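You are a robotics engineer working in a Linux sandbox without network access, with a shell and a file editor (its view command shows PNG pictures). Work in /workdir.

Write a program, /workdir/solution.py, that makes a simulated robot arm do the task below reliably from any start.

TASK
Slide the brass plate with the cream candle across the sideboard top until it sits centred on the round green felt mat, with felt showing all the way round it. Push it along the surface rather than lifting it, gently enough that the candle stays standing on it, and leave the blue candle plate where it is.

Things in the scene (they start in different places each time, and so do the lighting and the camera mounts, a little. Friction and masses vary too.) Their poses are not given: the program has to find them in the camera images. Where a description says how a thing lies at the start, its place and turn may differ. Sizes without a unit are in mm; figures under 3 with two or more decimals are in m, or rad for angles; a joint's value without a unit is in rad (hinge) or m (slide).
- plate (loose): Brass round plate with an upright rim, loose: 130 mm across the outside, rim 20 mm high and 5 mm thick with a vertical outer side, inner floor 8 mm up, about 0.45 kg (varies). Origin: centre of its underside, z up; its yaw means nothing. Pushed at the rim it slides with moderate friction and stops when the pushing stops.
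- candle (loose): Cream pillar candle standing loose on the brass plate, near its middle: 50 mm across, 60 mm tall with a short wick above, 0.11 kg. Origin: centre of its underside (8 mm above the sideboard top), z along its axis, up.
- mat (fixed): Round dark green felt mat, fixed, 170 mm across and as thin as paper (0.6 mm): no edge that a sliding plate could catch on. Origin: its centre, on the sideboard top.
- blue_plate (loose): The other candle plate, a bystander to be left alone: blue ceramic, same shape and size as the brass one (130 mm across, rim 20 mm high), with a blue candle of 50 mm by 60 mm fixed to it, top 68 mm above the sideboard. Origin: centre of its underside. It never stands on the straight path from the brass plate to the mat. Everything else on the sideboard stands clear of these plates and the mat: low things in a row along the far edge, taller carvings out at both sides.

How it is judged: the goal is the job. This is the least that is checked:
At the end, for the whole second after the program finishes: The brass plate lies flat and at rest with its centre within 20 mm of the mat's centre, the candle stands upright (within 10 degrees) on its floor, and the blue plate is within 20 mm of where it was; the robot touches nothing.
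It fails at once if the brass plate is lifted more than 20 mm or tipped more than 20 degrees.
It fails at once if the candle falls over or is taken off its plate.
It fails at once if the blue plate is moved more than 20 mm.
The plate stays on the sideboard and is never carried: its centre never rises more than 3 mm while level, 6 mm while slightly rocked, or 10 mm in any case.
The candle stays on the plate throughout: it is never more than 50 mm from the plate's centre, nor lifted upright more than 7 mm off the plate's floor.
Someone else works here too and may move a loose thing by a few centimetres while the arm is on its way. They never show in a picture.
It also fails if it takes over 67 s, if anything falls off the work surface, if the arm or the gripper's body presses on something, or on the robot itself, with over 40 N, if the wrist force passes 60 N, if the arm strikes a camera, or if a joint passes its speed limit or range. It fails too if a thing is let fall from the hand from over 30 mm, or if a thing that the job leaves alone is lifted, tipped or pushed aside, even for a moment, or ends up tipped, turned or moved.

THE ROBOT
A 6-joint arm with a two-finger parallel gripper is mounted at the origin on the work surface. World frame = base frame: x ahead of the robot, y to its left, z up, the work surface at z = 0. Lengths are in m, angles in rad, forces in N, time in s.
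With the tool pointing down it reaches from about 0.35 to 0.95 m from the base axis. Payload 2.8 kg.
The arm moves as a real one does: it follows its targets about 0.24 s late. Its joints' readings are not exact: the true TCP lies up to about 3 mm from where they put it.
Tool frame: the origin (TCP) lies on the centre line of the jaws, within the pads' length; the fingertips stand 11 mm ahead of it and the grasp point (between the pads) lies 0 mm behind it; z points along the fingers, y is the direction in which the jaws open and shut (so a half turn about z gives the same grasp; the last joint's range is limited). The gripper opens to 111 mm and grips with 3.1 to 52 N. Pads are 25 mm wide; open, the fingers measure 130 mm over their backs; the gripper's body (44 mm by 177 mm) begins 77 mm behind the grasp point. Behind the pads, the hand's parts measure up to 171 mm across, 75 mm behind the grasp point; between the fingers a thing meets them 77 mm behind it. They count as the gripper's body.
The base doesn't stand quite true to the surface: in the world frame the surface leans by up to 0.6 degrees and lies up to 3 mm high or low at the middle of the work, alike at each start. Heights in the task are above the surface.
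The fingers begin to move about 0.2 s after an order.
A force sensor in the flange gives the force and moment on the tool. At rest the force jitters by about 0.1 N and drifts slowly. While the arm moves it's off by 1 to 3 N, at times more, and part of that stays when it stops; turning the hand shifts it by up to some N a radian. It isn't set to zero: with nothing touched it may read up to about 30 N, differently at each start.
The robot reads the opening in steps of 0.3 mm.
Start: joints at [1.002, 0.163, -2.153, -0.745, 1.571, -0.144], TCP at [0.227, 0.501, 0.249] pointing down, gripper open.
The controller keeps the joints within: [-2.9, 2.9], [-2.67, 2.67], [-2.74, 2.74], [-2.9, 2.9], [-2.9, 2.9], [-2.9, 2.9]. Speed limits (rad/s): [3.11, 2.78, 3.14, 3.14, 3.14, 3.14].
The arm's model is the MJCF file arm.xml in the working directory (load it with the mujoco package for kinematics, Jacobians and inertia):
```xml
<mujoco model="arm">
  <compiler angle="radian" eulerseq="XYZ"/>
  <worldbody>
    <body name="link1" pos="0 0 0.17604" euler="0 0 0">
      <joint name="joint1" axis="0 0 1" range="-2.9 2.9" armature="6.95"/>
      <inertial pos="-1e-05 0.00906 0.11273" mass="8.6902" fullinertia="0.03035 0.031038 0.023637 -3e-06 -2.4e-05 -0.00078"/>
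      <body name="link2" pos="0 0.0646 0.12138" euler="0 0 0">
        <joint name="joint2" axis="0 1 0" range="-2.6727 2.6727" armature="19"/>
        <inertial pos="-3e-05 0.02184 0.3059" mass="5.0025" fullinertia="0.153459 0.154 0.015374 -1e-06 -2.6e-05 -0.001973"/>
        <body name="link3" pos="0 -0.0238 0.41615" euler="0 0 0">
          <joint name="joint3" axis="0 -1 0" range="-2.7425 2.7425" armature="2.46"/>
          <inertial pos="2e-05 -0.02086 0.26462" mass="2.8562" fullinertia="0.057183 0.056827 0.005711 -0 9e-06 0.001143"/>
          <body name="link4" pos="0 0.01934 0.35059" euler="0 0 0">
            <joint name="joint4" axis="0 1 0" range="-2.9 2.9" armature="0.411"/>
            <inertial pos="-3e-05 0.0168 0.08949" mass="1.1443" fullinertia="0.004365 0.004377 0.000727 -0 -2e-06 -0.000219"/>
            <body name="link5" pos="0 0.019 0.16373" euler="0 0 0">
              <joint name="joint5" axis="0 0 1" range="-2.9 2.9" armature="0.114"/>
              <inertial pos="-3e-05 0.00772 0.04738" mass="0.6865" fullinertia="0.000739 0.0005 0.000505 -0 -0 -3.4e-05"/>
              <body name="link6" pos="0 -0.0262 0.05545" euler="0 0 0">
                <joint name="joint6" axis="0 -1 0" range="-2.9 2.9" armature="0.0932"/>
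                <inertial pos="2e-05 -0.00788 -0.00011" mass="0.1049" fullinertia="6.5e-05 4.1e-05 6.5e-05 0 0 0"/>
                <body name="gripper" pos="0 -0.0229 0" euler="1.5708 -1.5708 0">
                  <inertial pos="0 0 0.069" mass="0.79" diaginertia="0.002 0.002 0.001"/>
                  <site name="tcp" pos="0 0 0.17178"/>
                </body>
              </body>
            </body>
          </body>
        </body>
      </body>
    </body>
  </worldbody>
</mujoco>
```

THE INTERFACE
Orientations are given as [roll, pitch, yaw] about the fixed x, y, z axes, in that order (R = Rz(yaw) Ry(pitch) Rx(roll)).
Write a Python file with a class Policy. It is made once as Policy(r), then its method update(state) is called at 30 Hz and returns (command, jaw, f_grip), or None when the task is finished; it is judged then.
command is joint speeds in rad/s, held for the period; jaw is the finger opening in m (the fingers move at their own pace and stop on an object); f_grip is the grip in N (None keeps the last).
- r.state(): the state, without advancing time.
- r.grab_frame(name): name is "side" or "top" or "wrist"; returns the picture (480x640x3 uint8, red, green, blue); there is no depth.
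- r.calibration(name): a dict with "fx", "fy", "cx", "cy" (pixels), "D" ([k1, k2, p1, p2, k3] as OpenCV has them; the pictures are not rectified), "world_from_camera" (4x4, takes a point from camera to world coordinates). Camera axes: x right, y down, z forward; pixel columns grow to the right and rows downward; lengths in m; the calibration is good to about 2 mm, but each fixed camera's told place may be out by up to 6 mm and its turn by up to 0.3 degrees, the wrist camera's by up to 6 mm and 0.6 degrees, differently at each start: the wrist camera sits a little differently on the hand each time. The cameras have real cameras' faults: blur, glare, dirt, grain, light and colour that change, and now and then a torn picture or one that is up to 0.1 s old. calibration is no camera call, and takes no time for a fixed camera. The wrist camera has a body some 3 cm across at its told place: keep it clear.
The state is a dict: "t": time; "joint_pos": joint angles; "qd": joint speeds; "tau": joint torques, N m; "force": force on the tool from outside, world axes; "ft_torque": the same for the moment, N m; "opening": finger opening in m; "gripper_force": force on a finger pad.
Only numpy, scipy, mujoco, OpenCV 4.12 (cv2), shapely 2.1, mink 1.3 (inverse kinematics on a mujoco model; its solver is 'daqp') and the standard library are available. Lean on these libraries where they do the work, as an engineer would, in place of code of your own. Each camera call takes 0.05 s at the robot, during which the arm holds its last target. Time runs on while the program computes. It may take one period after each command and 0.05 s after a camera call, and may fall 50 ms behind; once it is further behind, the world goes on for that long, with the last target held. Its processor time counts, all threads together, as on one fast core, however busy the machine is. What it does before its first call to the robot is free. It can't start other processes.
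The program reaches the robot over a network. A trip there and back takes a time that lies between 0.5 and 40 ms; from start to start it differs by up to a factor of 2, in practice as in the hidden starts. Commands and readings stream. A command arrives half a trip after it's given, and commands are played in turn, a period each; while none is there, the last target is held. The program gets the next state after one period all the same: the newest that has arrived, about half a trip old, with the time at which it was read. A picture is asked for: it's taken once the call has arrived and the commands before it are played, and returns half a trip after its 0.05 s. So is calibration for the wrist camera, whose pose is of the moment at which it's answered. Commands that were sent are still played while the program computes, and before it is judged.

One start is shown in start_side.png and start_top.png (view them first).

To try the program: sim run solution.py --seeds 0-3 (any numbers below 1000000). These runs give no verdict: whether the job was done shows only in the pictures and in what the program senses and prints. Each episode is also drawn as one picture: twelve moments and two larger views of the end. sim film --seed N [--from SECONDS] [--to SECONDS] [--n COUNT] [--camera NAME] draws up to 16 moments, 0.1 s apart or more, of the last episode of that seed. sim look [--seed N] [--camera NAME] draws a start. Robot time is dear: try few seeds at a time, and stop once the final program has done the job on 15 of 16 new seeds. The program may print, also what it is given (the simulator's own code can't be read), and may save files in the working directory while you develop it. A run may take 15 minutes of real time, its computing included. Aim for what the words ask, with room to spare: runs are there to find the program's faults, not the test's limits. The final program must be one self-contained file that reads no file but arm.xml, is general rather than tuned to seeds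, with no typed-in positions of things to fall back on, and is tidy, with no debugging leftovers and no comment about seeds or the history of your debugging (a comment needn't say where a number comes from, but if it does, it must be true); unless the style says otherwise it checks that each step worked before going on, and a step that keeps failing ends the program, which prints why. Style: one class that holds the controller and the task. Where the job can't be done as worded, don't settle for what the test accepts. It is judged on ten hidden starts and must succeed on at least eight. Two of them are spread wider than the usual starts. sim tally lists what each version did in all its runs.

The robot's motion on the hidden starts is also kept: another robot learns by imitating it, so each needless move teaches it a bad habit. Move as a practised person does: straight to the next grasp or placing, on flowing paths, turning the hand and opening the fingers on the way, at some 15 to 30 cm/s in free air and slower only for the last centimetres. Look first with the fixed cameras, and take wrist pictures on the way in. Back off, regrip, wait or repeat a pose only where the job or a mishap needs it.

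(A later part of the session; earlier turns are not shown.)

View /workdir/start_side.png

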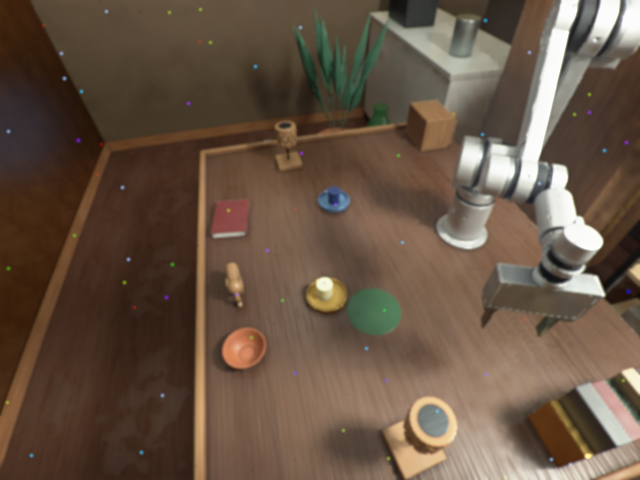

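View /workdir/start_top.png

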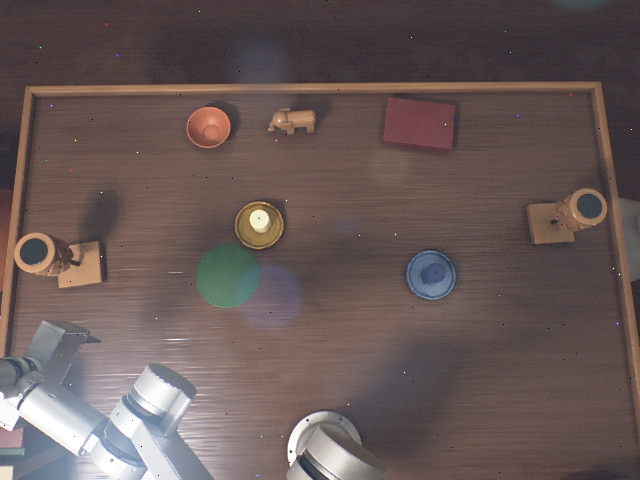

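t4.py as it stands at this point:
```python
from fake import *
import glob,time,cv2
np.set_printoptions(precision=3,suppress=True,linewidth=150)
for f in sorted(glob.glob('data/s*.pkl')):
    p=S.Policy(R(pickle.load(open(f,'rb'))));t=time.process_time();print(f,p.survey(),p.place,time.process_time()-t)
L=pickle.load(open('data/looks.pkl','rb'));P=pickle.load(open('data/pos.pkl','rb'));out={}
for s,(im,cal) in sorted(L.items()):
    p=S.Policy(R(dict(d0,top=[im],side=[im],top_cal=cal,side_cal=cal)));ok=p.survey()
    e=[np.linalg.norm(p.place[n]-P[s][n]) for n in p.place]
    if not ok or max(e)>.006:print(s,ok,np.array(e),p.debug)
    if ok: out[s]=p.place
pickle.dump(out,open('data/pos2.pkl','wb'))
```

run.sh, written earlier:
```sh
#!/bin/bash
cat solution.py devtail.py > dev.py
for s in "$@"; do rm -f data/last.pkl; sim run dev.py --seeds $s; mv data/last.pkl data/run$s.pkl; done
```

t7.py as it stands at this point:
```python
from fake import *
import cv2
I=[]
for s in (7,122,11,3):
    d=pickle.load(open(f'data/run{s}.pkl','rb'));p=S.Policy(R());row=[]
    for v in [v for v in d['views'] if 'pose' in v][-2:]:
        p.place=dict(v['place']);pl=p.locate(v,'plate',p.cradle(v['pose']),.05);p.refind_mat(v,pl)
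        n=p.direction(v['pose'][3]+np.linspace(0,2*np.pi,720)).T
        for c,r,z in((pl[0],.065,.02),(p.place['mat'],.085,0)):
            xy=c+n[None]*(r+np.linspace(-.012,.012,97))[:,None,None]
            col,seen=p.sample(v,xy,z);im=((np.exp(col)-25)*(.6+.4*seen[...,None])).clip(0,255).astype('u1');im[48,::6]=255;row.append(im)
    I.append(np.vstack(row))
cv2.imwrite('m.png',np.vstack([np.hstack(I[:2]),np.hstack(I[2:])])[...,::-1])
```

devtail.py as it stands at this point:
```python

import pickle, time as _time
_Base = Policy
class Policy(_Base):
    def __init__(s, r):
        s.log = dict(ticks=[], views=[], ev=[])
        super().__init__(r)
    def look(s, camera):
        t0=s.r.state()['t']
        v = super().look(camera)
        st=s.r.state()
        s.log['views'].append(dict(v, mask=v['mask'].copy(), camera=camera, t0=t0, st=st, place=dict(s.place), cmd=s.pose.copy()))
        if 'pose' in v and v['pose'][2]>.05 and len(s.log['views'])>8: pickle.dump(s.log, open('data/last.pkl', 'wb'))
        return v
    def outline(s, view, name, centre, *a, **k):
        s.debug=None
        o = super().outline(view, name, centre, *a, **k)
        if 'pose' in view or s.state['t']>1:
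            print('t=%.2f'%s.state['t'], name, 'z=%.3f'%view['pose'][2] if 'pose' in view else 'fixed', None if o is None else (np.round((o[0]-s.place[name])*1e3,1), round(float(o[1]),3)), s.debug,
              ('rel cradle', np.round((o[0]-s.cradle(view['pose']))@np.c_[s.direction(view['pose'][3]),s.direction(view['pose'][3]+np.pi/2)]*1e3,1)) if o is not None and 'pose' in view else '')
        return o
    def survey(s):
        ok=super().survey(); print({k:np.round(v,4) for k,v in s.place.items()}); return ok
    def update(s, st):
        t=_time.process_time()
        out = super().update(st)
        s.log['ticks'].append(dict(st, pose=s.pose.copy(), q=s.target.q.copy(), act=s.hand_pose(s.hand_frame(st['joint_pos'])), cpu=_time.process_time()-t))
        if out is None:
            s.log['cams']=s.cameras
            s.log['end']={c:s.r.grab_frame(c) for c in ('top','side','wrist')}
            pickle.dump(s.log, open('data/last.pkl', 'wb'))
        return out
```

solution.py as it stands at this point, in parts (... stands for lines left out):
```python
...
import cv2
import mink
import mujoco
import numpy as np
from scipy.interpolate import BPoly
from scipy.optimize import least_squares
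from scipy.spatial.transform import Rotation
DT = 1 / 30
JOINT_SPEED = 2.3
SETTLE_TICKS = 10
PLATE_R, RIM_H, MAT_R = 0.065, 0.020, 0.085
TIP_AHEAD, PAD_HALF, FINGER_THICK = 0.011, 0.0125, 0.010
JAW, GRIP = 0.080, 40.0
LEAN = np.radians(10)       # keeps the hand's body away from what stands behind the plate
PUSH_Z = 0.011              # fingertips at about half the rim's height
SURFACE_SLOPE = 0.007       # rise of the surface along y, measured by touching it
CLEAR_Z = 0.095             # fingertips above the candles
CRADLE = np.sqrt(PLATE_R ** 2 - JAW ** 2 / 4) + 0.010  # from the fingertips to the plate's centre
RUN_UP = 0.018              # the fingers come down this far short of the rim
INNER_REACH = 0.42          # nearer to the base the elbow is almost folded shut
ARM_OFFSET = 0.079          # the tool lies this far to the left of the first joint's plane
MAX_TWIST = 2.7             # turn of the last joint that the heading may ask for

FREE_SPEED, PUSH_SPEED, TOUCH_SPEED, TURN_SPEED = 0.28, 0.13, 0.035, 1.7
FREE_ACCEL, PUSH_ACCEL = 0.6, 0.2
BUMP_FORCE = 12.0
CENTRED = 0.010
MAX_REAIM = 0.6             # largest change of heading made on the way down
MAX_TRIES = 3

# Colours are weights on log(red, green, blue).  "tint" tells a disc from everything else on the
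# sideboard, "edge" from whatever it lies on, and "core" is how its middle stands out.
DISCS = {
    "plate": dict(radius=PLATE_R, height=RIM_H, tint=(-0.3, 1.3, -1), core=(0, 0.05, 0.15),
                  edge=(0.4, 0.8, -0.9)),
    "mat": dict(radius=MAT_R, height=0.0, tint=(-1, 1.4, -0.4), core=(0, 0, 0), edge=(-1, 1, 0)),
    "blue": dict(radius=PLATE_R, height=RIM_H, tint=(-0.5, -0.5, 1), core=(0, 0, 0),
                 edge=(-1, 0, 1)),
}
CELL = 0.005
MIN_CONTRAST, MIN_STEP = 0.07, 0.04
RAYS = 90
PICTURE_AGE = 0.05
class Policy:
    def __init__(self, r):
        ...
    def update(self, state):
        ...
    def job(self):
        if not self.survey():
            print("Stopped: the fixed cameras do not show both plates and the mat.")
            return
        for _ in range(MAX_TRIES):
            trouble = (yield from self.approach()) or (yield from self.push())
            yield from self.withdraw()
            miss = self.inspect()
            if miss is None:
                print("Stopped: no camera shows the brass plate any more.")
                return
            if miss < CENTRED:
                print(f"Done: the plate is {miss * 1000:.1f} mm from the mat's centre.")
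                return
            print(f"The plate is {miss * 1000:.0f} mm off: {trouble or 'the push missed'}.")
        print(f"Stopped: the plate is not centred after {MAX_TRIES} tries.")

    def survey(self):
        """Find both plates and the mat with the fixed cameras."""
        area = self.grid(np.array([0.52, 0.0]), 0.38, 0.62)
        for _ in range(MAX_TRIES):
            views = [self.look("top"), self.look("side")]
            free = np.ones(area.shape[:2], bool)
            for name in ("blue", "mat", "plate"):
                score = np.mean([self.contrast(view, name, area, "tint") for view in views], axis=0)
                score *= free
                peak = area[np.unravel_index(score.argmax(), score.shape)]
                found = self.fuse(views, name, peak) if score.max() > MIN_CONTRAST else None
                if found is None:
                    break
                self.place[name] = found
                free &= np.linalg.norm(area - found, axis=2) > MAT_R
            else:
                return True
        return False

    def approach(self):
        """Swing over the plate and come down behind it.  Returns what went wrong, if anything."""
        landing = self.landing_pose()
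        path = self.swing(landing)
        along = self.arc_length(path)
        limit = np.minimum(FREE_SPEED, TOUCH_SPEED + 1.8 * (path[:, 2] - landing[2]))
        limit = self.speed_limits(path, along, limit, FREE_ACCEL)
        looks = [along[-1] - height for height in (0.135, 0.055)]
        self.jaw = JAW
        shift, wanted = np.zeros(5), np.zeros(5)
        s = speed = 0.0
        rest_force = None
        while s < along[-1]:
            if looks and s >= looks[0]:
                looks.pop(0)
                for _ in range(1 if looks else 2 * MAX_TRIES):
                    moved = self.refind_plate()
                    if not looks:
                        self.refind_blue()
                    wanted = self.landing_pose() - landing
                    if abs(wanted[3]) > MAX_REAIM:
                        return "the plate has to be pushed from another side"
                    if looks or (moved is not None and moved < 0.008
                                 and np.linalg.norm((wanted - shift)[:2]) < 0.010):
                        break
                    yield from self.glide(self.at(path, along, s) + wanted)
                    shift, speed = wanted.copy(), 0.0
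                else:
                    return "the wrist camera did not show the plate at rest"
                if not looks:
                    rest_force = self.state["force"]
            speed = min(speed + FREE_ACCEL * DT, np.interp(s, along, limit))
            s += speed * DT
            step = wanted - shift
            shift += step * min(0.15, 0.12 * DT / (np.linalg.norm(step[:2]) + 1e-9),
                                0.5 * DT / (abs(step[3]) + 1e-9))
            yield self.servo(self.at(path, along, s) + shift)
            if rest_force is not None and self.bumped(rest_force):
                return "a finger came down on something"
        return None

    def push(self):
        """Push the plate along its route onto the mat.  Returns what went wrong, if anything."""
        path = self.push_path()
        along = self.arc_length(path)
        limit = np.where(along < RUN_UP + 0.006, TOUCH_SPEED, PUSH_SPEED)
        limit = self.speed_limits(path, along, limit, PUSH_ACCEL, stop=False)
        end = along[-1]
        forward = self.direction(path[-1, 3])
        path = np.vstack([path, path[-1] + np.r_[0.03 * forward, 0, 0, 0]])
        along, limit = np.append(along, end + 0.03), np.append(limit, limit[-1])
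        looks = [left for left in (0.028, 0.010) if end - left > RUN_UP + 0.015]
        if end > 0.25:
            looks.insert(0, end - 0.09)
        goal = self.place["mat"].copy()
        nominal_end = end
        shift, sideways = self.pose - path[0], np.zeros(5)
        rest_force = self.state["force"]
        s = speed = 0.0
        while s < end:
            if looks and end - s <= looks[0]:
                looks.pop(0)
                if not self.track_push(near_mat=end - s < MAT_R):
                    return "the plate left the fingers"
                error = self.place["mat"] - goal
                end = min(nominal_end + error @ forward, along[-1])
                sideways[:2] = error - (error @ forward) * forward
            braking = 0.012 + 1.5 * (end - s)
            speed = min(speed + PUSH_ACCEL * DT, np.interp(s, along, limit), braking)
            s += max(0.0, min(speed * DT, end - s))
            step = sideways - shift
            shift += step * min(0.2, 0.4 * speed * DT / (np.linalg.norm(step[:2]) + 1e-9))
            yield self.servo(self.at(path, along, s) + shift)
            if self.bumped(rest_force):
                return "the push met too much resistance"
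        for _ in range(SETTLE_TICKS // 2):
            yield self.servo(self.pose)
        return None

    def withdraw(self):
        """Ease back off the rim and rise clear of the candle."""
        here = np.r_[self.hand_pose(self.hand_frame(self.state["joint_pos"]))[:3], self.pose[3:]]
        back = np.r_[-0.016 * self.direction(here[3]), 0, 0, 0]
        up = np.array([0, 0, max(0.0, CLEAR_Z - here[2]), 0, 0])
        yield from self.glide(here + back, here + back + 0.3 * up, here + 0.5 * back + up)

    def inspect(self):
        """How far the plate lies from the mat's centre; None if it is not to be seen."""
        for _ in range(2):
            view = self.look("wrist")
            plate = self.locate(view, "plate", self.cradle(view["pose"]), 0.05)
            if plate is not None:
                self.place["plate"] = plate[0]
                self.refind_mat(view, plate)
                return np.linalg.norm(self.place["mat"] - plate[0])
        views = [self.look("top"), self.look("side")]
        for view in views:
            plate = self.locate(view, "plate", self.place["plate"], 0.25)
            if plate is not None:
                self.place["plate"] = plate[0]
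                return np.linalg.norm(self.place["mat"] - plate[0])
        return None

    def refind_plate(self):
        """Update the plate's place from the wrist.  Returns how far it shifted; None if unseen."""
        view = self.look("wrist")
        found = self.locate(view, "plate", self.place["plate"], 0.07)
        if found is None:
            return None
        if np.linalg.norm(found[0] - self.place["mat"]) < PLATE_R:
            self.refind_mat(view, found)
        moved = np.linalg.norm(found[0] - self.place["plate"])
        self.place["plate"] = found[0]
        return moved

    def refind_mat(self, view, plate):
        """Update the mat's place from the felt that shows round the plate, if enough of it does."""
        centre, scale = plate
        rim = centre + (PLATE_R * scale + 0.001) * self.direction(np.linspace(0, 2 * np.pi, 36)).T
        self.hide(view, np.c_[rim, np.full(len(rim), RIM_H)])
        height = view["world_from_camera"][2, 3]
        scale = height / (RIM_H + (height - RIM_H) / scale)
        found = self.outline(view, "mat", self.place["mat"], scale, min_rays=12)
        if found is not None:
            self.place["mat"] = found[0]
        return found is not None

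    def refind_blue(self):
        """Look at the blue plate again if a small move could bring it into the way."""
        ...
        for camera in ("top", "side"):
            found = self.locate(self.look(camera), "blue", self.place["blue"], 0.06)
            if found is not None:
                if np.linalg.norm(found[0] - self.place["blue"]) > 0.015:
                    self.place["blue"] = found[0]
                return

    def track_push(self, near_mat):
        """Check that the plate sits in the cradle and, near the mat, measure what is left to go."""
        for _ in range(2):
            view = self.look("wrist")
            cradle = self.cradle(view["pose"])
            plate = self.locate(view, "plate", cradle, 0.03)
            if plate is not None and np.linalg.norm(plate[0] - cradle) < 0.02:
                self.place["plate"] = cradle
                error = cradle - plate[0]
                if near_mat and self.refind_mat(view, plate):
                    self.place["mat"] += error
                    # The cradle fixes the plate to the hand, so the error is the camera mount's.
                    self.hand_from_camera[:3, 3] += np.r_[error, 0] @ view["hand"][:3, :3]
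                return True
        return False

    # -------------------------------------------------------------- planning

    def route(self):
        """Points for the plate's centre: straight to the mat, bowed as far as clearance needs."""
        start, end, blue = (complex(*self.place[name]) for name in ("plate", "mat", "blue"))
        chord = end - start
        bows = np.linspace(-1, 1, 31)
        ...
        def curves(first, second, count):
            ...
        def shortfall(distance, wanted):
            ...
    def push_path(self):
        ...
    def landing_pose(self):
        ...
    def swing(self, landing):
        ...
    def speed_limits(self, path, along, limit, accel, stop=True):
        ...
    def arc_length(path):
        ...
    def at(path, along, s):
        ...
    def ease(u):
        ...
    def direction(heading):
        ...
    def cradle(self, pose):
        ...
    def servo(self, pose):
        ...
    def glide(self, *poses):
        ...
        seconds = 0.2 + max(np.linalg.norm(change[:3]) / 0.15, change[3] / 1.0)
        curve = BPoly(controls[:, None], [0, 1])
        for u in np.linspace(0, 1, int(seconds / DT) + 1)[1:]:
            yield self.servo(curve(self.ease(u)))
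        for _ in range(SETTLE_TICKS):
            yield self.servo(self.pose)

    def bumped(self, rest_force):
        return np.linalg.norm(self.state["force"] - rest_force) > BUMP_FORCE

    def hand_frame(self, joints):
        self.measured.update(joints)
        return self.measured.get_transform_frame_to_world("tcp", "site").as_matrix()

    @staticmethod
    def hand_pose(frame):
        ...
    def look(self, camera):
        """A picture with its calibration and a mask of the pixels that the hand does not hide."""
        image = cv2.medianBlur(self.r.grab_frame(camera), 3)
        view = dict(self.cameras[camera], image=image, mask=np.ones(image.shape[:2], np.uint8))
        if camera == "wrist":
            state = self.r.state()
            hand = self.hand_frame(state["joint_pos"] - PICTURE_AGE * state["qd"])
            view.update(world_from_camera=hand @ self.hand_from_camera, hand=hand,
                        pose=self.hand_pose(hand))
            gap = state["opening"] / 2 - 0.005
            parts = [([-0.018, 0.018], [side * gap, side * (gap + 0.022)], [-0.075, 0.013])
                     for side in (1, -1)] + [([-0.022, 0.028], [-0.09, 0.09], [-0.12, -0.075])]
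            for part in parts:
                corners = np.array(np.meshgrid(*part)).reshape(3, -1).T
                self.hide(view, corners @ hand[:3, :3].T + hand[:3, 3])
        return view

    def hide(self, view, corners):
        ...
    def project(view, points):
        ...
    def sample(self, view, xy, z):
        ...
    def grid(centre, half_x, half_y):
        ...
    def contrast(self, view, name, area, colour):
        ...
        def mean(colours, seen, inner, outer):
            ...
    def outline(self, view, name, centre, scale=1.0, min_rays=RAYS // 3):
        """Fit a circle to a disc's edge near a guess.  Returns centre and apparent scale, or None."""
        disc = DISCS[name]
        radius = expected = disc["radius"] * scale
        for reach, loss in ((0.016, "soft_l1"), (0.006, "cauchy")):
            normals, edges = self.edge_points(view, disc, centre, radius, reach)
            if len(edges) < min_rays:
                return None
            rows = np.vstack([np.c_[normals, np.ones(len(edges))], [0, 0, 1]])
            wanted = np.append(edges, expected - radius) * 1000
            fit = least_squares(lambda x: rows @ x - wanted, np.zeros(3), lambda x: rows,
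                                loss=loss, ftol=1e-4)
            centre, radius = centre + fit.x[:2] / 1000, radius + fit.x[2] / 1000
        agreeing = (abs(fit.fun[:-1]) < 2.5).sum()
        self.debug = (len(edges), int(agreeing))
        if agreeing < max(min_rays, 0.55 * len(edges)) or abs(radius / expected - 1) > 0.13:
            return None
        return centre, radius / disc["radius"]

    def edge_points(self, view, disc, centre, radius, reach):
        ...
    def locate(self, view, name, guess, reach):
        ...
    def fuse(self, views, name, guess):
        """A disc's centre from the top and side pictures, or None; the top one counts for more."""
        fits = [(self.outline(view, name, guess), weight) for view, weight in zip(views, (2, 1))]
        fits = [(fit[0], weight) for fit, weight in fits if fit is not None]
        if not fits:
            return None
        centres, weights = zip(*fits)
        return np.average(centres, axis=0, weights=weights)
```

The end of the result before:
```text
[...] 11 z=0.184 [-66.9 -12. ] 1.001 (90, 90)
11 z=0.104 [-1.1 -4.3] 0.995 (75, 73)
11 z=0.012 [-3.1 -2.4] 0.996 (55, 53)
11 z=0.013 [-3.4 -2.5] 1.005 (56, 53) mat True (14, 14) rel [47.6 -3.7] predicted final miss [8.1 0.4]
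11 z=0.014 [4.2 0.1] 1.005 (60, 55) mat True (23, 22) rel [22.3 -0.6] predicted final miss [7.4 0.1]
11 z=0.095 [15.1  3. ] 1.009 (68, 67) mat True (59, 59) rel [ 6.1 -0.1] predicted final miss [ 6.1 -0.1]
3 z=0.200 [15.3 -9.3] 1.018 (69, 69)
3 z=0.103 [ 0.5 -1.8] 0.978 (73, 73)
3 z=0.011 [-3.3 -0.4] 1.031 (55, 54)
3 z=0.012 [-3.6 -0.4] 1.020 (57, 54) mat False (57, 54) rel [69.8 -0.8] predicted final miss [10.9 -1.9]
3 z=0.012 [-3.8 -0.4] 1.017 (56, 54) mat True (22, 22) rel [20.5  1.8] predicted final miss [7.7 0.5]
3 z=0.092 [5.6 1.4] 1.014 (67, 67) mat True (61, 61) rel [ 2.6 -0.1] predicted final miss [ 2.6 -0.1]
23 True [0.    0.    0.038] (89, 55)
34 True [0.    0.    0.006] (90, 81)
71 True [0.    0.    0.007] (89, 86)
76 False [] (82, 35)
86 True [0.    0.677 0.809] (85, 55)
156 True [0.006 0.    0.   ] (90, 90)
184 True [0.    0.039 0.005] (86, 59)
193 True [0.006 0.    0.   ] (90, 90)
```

```bash
cd /workdir; python - <<'E'
s=open('solution.py').read()
def rep(a,b):
    global s
    assert s.count(a)==1,a
    s=s.replace(a,b)
rep('''        for _ in range(MAX_TRIES):
            views''','''        for attempt in range(1, MAX_TRIES + 1):
            views''')
rep('''                found = self.fuse(views, name, peak) if score.max() > MIN_CONTRAST else None
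                if found is None:
                    break
''','''                found = self.fuse(views, name, peak)
                if found is None and attempt == MAX_TRIES:
                    found = peak  # glare may wash out an outline and still leave the colour
                if found is None or score.max() < MIN_CONTRAST:
                    break
''')
rep('''        centres, weights = zip(*fits)
''','''        centres, weights = zip(*fits)
        if np.linalg.norm(centres[0] - centres[-1]) > 0.03:
            return None
''')
open('solution.py','w').write(s)
E
python t4.py | tail -n +12; ./run.sh 9 62 19 23
```

```text
23 True [0.    0.    0.038] (89, 55)
34 True [0.    0.    0.006] (90, 81)
71 True [0.    0.    0.007] (89, 86)
86 True [0.    0.677 0.809] (85, 55)
156 True [0.006 0.    0.   ] (90, 90)
184 True [0.    0.039 0.005] (86, 59)
193 True [0.006 0.    0.   ] (90, 90)
seed 9: ran (11.73 s, 0.18 s of it while the program computed)
  peaks (forces smoothed over 0.04 s; joint_speed as a share of its limit): {'wrist_N': 1.66, 'joint_speed': 0.46}
  printed:
    {'blue': array([0.4832, 0.2687]), 'mat': array([ 0.4575, -0.2555]), 'plate': array([ 0.7179, -0.0968])}
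    t=3.34 plate z=0.186 (array([-7.3, -0.9]), 0.999) (90, 90) ('rel cradle', array([-12.6,  60.4]))
    t=3.83 plate z=0.102 (array([0.1, 1.1]), 0.995) (71, 71) ('rel cradle', array([1.8, 5.4]))
    t=6.03 plate z=0.011 (array([-41.7, -21.4]), 1.003) (53, 53) ('rel cradle', array([ 2.4, -4.7]))
    t=7.82 plate z=0.010 (array([-184.6, -110.7]), 0.993) (53, 53) ('rel cradle', array([ 2.4, -4.5]))
    t=7.82 mat z=0.010 (array([-8.6, -6.5]), 1.005) (12, 12) ('rel cradle', array([52.7,  0.2]))
    t=8.44 plate z=0.010 (array([-25.1, -20.9]), 0.992) (52, 52) ('rel cradle', array([0.1, 0. ]))
    t=8.44 mat z=0.010 (array([1.8, 1.5]), 1.009) (24, 24) ('rel cradle', array([15.7,  0.1]))
    t=10.20 plate z=0.096 (array([-12.9,  -8.6]), 0.993) (63, 63) ('rel cradle', array([12.2, -2.3]))
    t=10.20 mat z=0.096 (array([-0.3,  0.1]), 1.006) (58, 58) ('rel cradle', array([12.4, -3. ]))
    Done: the plate is 0.7 mm from the mat's centre.
seed 9 drawn, picture: /workdir/pics/film_18_9.png
1 run
seed 62: ran (12.22 s, 0.17 s of it while the program computed)
  peaks (forces smoothed over 0.04 s; joint_speed as a share of its limit): {'wrist_N': 5.15, 'joint_speed': 0.51}
  printed:
    {'blue': array([0.4723, 0.2876]), 'mat': array([ 0.4254, -0.2632]), 'plate': array([0.7009, 0.0449])}
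    t=2.93 plate z=0.187 (array([9.3, 5.9]), 1.008) (90, 90) ('rel cradle', array([-17.8,  57.8]))
    t=3.39 plate z=0.104 (array([ 1.2, -0.4]), 0.976) (77, 77) ('rel cradle', array([-4.8,  9.2]))
    t=5.65 plate z=0.012 (array([-29.2, -34.8]), 1.012) (53, 48) ('rel cradle', array([-1.7,  1.3]))
    t=8.38 plate z=0.010 (array([-223.3, -247.4]), 0.997) (53, 48) ('rel cradle', array([-1.6,  1.5]))
    t=8.38 mat z=0.010 (array([10.2,  0.5]), 1.01) (17, 17) ('rel cradle', array([35.1,  6.4]))
    t=8.77 plate z=0.010 (array([-11.7, -15.7]), 0.996) (54, 49) ('rel cradle', array([ 0.1, -0.1]))
    t=8.77 mat z=0.010 (array([-0.8, -2.3]), 1.01) (23, 23) ('rel cradle', array([19.5,  3.8]))
    t=10.69 plate z=0.095 (array([ -9.8, -17. ]), 0.997) (66, 66) ('rel cradle', array([11.3, -2.9]))
    t=10.69 mat z=0.095 (array([0.8, 3.2]), 1.005) (62, 62) ('rel cradle', array([ 8.7, -4.7]))
    Done: the plate is 3.2 mm from the mat's centre.
seed 62 drawn, picture: /workdir/pics/film_19_62.png
1 run
seed 19: ran (11.63 s, 0.17 s of it while the program computed)
  peaks (forces smoothed over 0.04 s; joint_speed as a share of its limit): {'wrist_N': 5.69, 'joint_speed': 0.51}
  printed:
    {'blue': array([ 0.4332, -0.2891]), 'mat': array([ 0.6408, -0.0177]), 'plate': array([0.3506, 0.3977])}
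    t=1.71 plate z=0.195 (array([-2.7, -0.3]), 1.018) (90, 90) ('rel cradle', array([ -6.1, -22.7]))
    t=2.21 plate z=0.108 (array([1.1, 0.5]), 1.013) (72, 72) ('rel cradle', array([-0.4, -6.7]))
    t=4.34 plate z=0.013 (array([ 29.2, -35.5]), 1.023) (55, 53) ('rel cradle', array([-0. ,  3.6]))
    t=7.71 plate z=0.012 (array([ 243.6, -339.6]), 1.004) (54, 53) ('rel cradle', array([-0.4,  3.3]))
    t=7.71 mat z=0.012 (array([-1.9, -0.9]), 1.011) (14, 14) ('rel cradle', array([43.2, -3. ]))
    t=8.24 plate z=0.012 (array([ 12.1, -24.1]), 1.003) (53, 52) ('rel cradle', array([-0. ,  0.1]))
    t=8.24 mat z=0.012 (array([ 0.2, -0. ]), 1.013) (24, 24) ('rel cradle', array([17. , -2.1]))
    t=10.07 plate z=0.091 (array([  8.6, -16. ]), 1.003) (65, 65) ('rel cradle', array([9.9, 0.9]))
    t=10.07 mat z=0.091 (array([ 0.2, -0.1]), 1.008) (61, 61) ('rel cradle', array([9., 1.]))
    Done: the plate is 0.8 mm from the mat's centre.
seed 19 drawn, picture: /workdir/pics/film_20_19.png
1 run
seed 23: ran (13.06 s, 0.18 s of it while the program computed)
  peaks (forces smoothed over 0.04 s; joint_speed as a share of its limit): {'wrist_N': 3.43, 'joint_speed': 0.52}
  printed:
    {'blue': array([0.628 , 0.0452]), 'mat': array([ 0.4236, -0.2707]), 'plate': array([0.3578, 0.395 ])}
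    t=1.91 plate z=0.193 (array([-3.6,  9.3]), 0.999) (90, 75) ('rel cradle', array([-12.6, -13.3]))
    t=2.37 plate z=0.113 (array([1.9, 1.4]), 1.001) (77, 62) ('rel cradle', array([-4.6, -5.3]))
    t=2.37 blue fixed (array([ 1.1, -0.4]), 0.992) (90, 89) 
    t=4.58 plate z=0.013 (array([  7.9, -47.8]), 1.034) (53, 48) ('rel cradle', array([ 3. , -3.4]))
    t=9.31 plate z=0.010 (array([  56.6, -591.5]), 1.009) (54, 43) ('rel cradle', array([ 1.6, -2.5]))
    t=9.31 mat z=0.010 (array([1.6, 4. ]), 1.026) (15, 15) ('rel cradle', array([38.4,  0.6]))
    t=9.70 plate z=0.010 (array([  1. , -19.5]), 1.01) (53, 43) ('rel cradle', array([-0.4, -0.2]))
    t=9.70 mat z=0.010 (array([0.1, 0.7]), 1.028) (22, 22) ('rel cradle', array([16.2,  1.5]))
    t=11.53 plate z=0.094 (array([  2. , -16.4]), 1.01) (65, 52) ('rel cradle', array([9.1, 0.4]))
    t=11.53 mat z=0.094 (array([-0.4,  0.6]), 1.018) (60, 60) ('rel cradle', array([ 8.9, -0.9]))
    Done: the plate is 1.3 mm from the mat's centre.
seed 23 drawn, picture: /workdir/pics/film_21_23.png
1 run
```

```bash
cd /workdir; cat > cmp.py <<'E'
import pickle,sys,cv2,numpy as np
rows=[]
for s in sys.argv[1:]:
    d=pickle.load(open(f'data/run{s}.pkl','rb'))
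    a=d['views'][0]['image'];b=cv2.medianBlur(d['end']['top'],3)
    g=lambda x:cv2.cvtColor(x,cv2.COLOR_RGB2GRAY)
    an=np.dstack([g(a),g(b),g(b)])
    pl=np.full((480,640,3),255,np.uint8);T=d['ticks'];t=np.array([k['t'] for k in T]);F=np.array([k['force'] for k in T]);F-=F[0];A=np.array([k['act'] for k in T])
    v=np.linalg.norm(np.gradient(A[:,:3],t,axis=0),axis=1)
    x=t/t[-1]*630
    for y,c in((160-F[:,0]*15,(255,0,0)),(160-F[:,1]*15,(0,160,0)),(160-F[:,2]*15,(0,0,255)),(470-A[:,2]*700,(0,0,0)),(470-v*500,(200,0,200))):cv2.polylines(pl,[np.c_[x,y].astype('i4')],False,c)
    cv2.putText(pl,f'{s} T={t[-1]:.1f}',(5,20),0,.7,(0,0,0),2)
    rows.append(np.hstack([an,pl,d['end']['wrist']]))
cv2.imwrite('m.png',np.vstack(rows)[...,::-1])
E
python cmp.py 62 19 7 9; sim film --seed 62 --from 3.2 --to 5.2 --n 6 --camera side;  sim film --seed 19 --from 1.4 --to 3.6 --n 6 --camera side
```

View /workdir/m.png

```text
picture: /workdir/pics/part_0_62.png
picture: /workdir/pics/part_1_19.png
```

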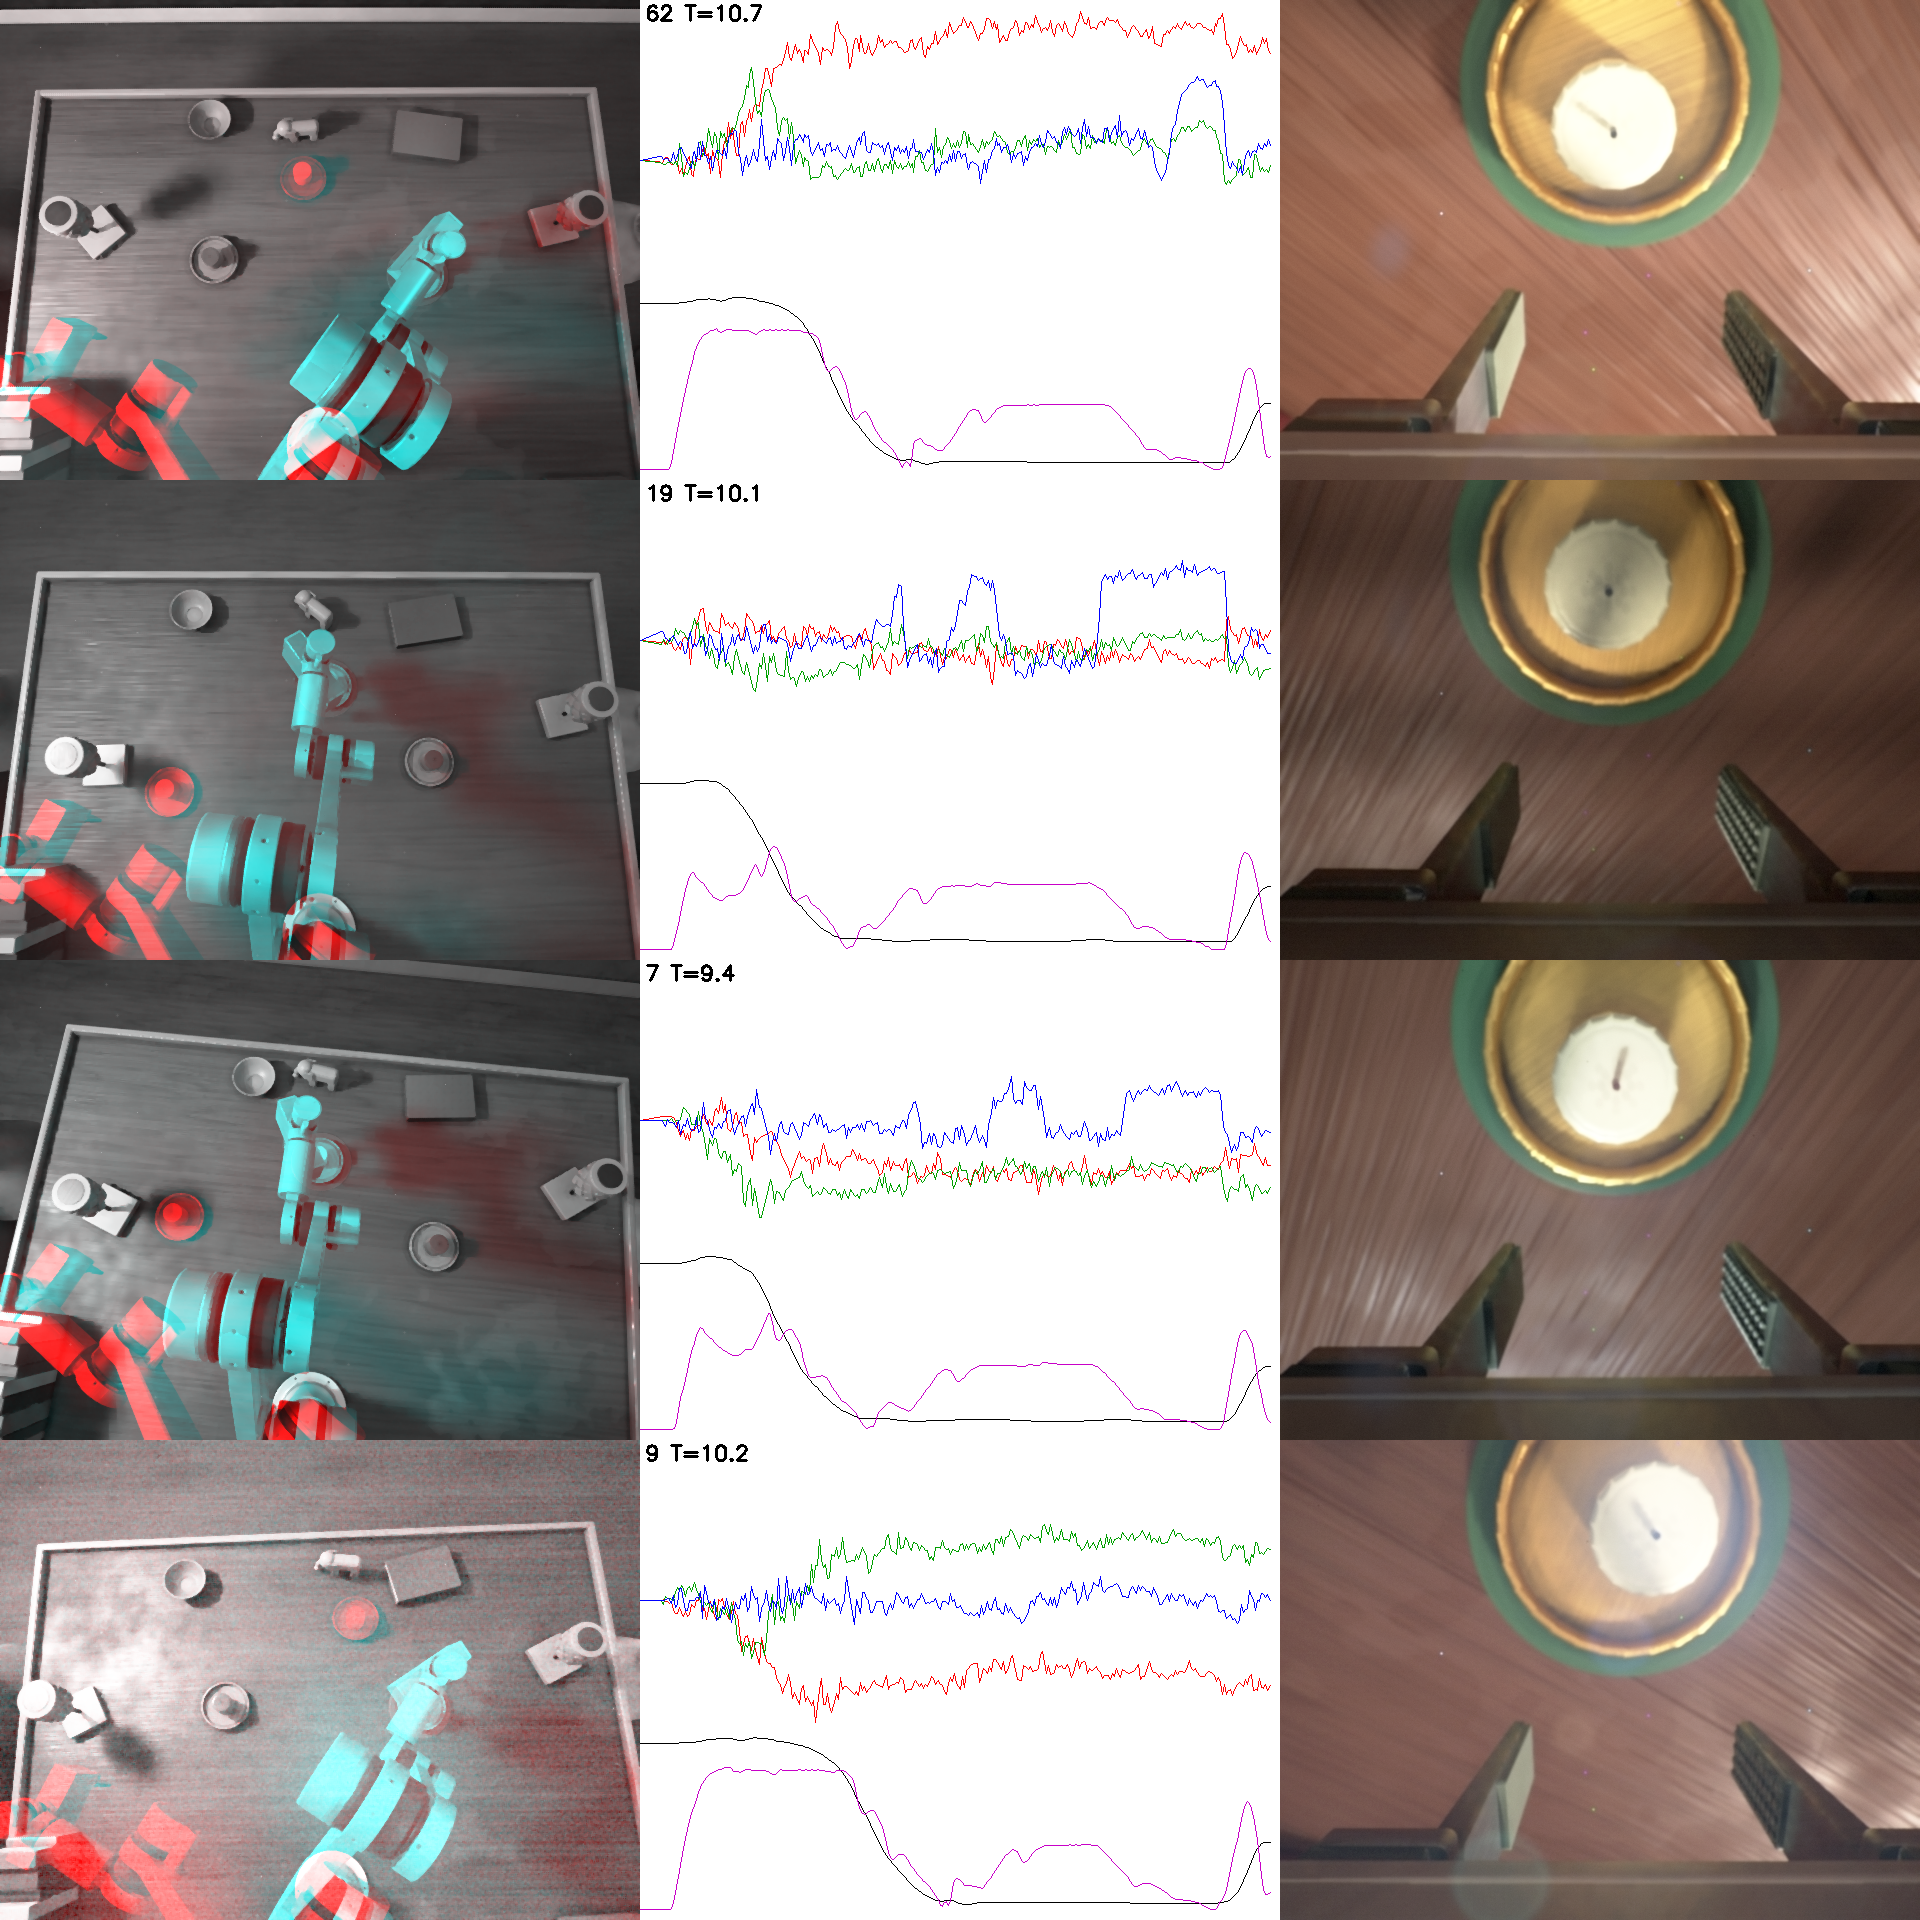

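```bash
cd /workdir; python - <<'E'
s=open('solution.py').read()
def rep(a,b):
    global s
    assert s.count(a)==1,a
    s=s.replace(a,b)
def block(a,b,new):
    global s
    s=s[:s.index(a)]+new+s[s.index(b):]
rep("BUMP_FORCE = 12.0","LANDING_FORCE, PUSH_FORCE = 10.0, 18.0  # changes of force that mean a collision")
rep('''    def bumped(self, rest_force):
        return np.linalg.norm(self.state["force"] - rest_force) > BUMP_FORCE
''','''    def force_since(self, rest_force):
        return np.linalg.norm(self.state["force"] - rest_force)
''')
block("    def approach(self)","    def push(self)",'''    def approach(self):
        """Swing over the plate and come down behind it.  Returns what went wrong, if anything."""
        landing = self.landing_pose()
        path = self.swing(landing)
        along = self.arc_length(path)
        limit = np.minimum(FREE_SPEED, TOUCH_SPEED + 1.8 * (path[:, 2] - landing[2]))
        limit = self.speed_limits(path, along, limit, FREE_ACCEL)
        looks = [along[-1] - left for left in LANDING_LOOKS]
        self.jaw = JAW
        shift, wanted = np.zeros(5), np.zeros(5)
        s = speed = 0.0
        while s < along[-1]:
            if looks and s >= looks[0]:
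                looks.pop(0)
                # The fingers go below the rim only once two looks agree and the hand is lined up.
                for _ in range(MAX_TRIES + 1):
                    moved = self.refind_plate()
                    if not looks:
                        self.refind_blue()
                    wanted = self.landing_pose() - landing
                    if abs(wanted[3]) > MAX_REAIM:
                        return "it has to be pushed from another side"
                    if looks or max(moved, np.linalg.norm((wanted - shift)[:2])) < LINED_UP:
                        break
                    yield from self.glide(self.at(path, along, s) + wanted)
                    shift, speed = wanted.copy(), 0.0
                else:
                    return "the wrist camera did not show it at rest"
                rest_force = self.state["force"]
            speed = min(speed + FREE_ACCEL * DT, np.interp(s, along, limit))
            s += speed * DT
            step = wanted - shift
            shift += step * min(0.15, 0.12 * DT / (np.linalg.norm(step[:2]) + 1e-9),
                                0.5 * DT / (abs(step[3]) + 1e-9))
            yield self.servo(self.at(path, along, s) + shift)
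            if not looks and self.force_since(rest_force) > LANDING_FORCE:
                return "a finger came down on something"
        return None

''')
rep("MAX_REAIM = 0.6 ","LANDING_LOOKS = (0.11, 0.026)   # wrist pictures, by the distance still to go\nMAT_LOOKS = (0.028, 0.010)\nLINED_UP = 0.010\nMAX_REAIM = 0.6 ")
rep("in (0.028, 0.010) if","in MAT_LOOKS if")
rep('''            if self.bumped(rest_force):
                return "the push met''','''            self.place["plate"] = self.cradle(self.pose)
            if self.force_since(rest_force) > PUSH_FORCE:
                return "the push met''')
rep('"the plate left the fingers"','"it slipped out of the fingers"')
block("    def inspect(self)","    def refind_mat",'''    def inspect(self):
        """How far the plate lies from the mat's centre, or None if unseen.  A miss is confirmed."""
        miss = None
        for _ in range(2):
            if np.isfinite(self.refind_plate()):
                miss = np.linalg.norm(self.place["mat"] - self.place["plate"])
                if miss < CENTRED:
                    break
        if miss is not None:
            return miss
        for camera in ("top", "side"):
            found = self.locate(self.look(camera), "plate", self.place["plate"], 0.10)
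            if found is not None:
                self.place["plate"] = found[0]
                return np.linalg.norm(self.place["mat"] - found[0])
        return None

    def sight_plate(self):
        """A wrist picture and the plate's centre and scale in it; a bad picture is taken again."""
        for _ in range(2):
            view = self.look("wrist")
            plate = self.locate(view, "plate", self.place["plate"], 0.07)
            if plate is not None:
                break
        return view, plate

    def refind_plate(self):
        """Update the plate's place from the wrist.  Returns how far it shifted, inf if unseen."""
        view, plate = self.sight_plate()
        if plate is None:
            return np.inf
        if np.linalg.norm(plate[0] - self.place["mat"]) < PLATE_R:
            self.refind_mat(view, plate)
        moved = np.linalg.norm(plate[0] - self.place["plate"])
        self.place["plate"] = plate[0]
        return moved

''')
block("    def track_push","    # -------------------------------------------------------------- planning",'''    def track_push(self, near_mat):
        """False if the plate is seen out of the cradle.  Near the mat, measure what is left to go."""
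        view, plate = self.sight_plate()
        if plate is None:
            return True
        error = self.cradle(self.hand_pose(view["hand"])) - plate[0]
        if np.linalg.norm(error) > 0.02:
            self.place["plate"] = plate[0]
            return False
        if near_mat and self.refind_mat(view, plate):
            # The cradle fixes the plate to the hand, so the error is the camera mount's.
            self.place["mat"] += error
            self.hand_from_camera[:3, 3] += np.append(error, 0) @ view["hand"][:3, :3]
        return True

''')
rep("hand=hand,\n                        pose=self.hand_pose(hand))","hand=hand)")
rep("        self.debug = (len(edges), int(agreeing))\n","")
open('solution.py','w').write(s)
d=open('devtail.py').read()
d=d.replace("        st=s.r.state()\n","        st=s.r.state()\n        if 'hand' in v: v['pose']=s.hand_pose(v['hand'])\n").replace(" s.debug,","").replace("        s.debug=None\n","")
open('devtail.py','w').write(d)
E
cat > inj1.py <<'E'

_B2=Policy
class Policy(_B2):
    # plate seems to jump 35 mm between the two landing looks; then the first push overshoots by 15 mm
    n=0; pushes=0
    def survey(s):
        ok=super().survey(); s.place['plate']=s.place['plate']+[0.025,-0.025]; return ok
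    def refind_plate(s):
        s.n+=1
        return 0. if s.n==1 else super().refind_plate()
    def push(s):
        s.pushes+=1
        r=yield from super().push()
        if s.pushes==1: yield from s.glide(s.pose+np.r_[0.015*s.direction(s.pose[3]),0,0,0])
        return r
E
cat solution.py devtail.py inj1.py > dev.py; sim run dev.py --seeds 2; mv data/last.pkl data/run2.pkl; sim run dev.py --seeds 5; mv data/last.pkl data/run5.pkl; python cmp.py 2 5
```

View /workdir/m.png

```text
seed 2: ran (20.87 s, 0.18 s of it while the program computed)
  peaks (forces smoothed over 0.04 s; joint_speed as a share of its limit): {'wrist_N': 5.33, 'joint_speed': 0.54}
  printed:
    {'blue': array([ 0.6388, -0.0551]), 'mat': array([0.4387, 0.2676]), 'plate': array([ 0.4592, -0.1917])}
    t=4.18 plate z=0.062 (array([-29.7,  19.4]), 0.982) ('rel cradle', array([31.6, 24.1]))
    t=4.18 blue fixed (array([-0.6, -1.9]), 0.998) 
    t=5.11 plate z=0.032 (array([-0.9,  0.5]), 0.982) ('rel cradle', array([15. ,  1.7]))
    t=5.11 blue fixed (array([-0.4, -2.1]), 0.999) 
    t=7.23 plate z=0.010 (array([  3.5, -31.2]), 0.982) ('rel cradle', array([-2.1, -1.8]))
    t=10.27 plate z=0.013 (array([  3.2, -19.3]), 1.0) ('rel cradle', array([-2.8, -2. ]))
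    t=10.27 mat z=0.013 (array([-6.4, -6.8]), 1.017) ('rel cradle', array([37.2,  7.2]))
    t=10.69 plate z=0.013 (array([ 4. , -7.7]), 1.0) ('rel cradle', array([-0.1, -0.2]))
    t=10.69 mat z=0.013 (array([ 0.1, -0.1]), 1.018) ('rel cradle', array([17.6,  6.6]))
    t=13.16 plate z=0.094 (array([ 0.5, 15.1]), 1.001) ('rel cradle', array([ 9.9, -0.1]))
    t=13.16 mat z=0.094 (array([ 0.7, -0.3]), 1.012) ('rel cradle', array([-5.5,  0.3]))
    t=13.16 plate z=0.093 (array([-0.1, -0.1]), 1.0) ('rel cradle', array([10.1, -0.3]))
    t=13.16 mat z=0.093 (array([-0.1, -0.1]), 1.011) ('rel cradle', array([-5.4, -0. ]))
    The plate is 15 mm off: the push missed.
    t=15.58 plate z=0.170 (array([0. , 5.6]), 1.004) ('rel cradle', array([-22.1, -11.5]))
    t=15.58 mat z=0.170 (array([-1. ,  5.9]), 1.009) ('rel cradle', array([ -7.3, -14.9]))
    t=16.22 plate z=0.068 (array([ 1.4, -0.3]), 1.003) ('rel cradle', array([8.1, 0.4]))
    t=16.22 mat z=0.068 (array([ 1.8, -0.9]), 1.014) ('rel cradle', array([23.8,  0.6]))
    t=19.31 plate z=0.095 (array([1. , 1.3]), 1.001) ('rel cradle', array([10.7, -1.4]))
    t=19.31 mat z=0.095 (array([-0.2, -0.1]), 1.012) ('rel cradle', array([12.2, -2.6]))
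    Done: the plate is 1.9 mm from the mat's centre.
seed 2 drawn, picture: /workdir/pics/film_22_2.png
1 run
seed 5: ran (18.01 s, 0.17 s of it while the program computed)
  peaks (forces smoothed over 0.04 s; joint_speed as a share of its limit): {'wrist_N': 5.57, 'joint_speed': 0.54}
  printed:
    {'blue': array([ 0.4353, -0.3146]), 'mat': array([ 0.6208, -0.0533]), 'plate': array([0.5248, 0.2407])}
    t=2.73 plate z=0.066 (array([-25.5,  22.7]), 0.996) ('rel cradle', array([-23.4, -20.8]))
    t=3.55 plate z=0.037 (array([ 0.2, -0. ]), 0.996) ('rel cradle', array([12.9, -0.5]))
    t=5.54 plate z=0.014 (array([-6.7, 21.6]), 0.991) ('rel cradle', array([ 6.3, -0.9]))
    t=7.40 plate z=0.013 (array([-2.5,  8. ]), 0.981) ('rel cradle', array([ 6.2, -1. ]))
    t=7.40 mat z=0.013 (array([ 1.8, -3.4]), 0.986) ('rel cradle', array([44.8, -0.5]))
    t=7.87 plate z=0.014 (array([-1.,  7.]), 0.977) ('rel cradle', array([-0.3, -0. ]))
    t=7.87 mat z=0.014 (array([ 0.2, -0.6]), 0.987) ('rel cradle', array([16.7, -1.2]))
    t=10.33 plate z=0.091 (array([  5.2, -14.2]), 0.989) ('rel cradle', array([9.8, 1. ]))
    t=10.33 mat z=0.091 (array([-0.2,  0.3]), 0.993) ('rel cradle', array([-5.7,  0.4]))
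    t=10.33 plate z=0.092 (array([-0.1,  0.2]), 0.989) ('rel cradle', array([9.8, 0.9]))
    t=10.33 mat z=0.092 (array([-0.2,  0.3]), 0.992) ('rel cradle', array([-5.8,  0.3]))
    The plate is 16 mm off: the push missed.
    t=12.75 plate z=0.166 (array([ 0.5, -9.6]), 0.968) ('rel cradle', array([-26.1,  13.6]))
    t=12.75 mat z=0.166 (array([ -0.3, -11.3]), 0.966) ('rel cradle', array([-12.2,  17.1]))
    t=13.38 plate z=0.062 (array([1.1, 5.7]), 0.976) ('rel cradle', array([11.2, -0.9]))
    t=13.38 mat z=0.062 (array([2.7, 6.7]), 0.979) ('rel cradle', array([25.7, -2.5]))
    t=16.48 plate z=0.095 (array([-1.1,  0.4]), 0.987) ('rel cradle', array([13.1,  2.6]))
    t=16.48 mat z=0.095 (array([-1.9,  1.2]), 0.987) ('rel cradle', array([14.1,  3.1]))
    Done: the plate is 1.1 mm from the mat's centre.
seed 5 drawn, picture: /workdir/pics/film_23_5.png
1 run
```

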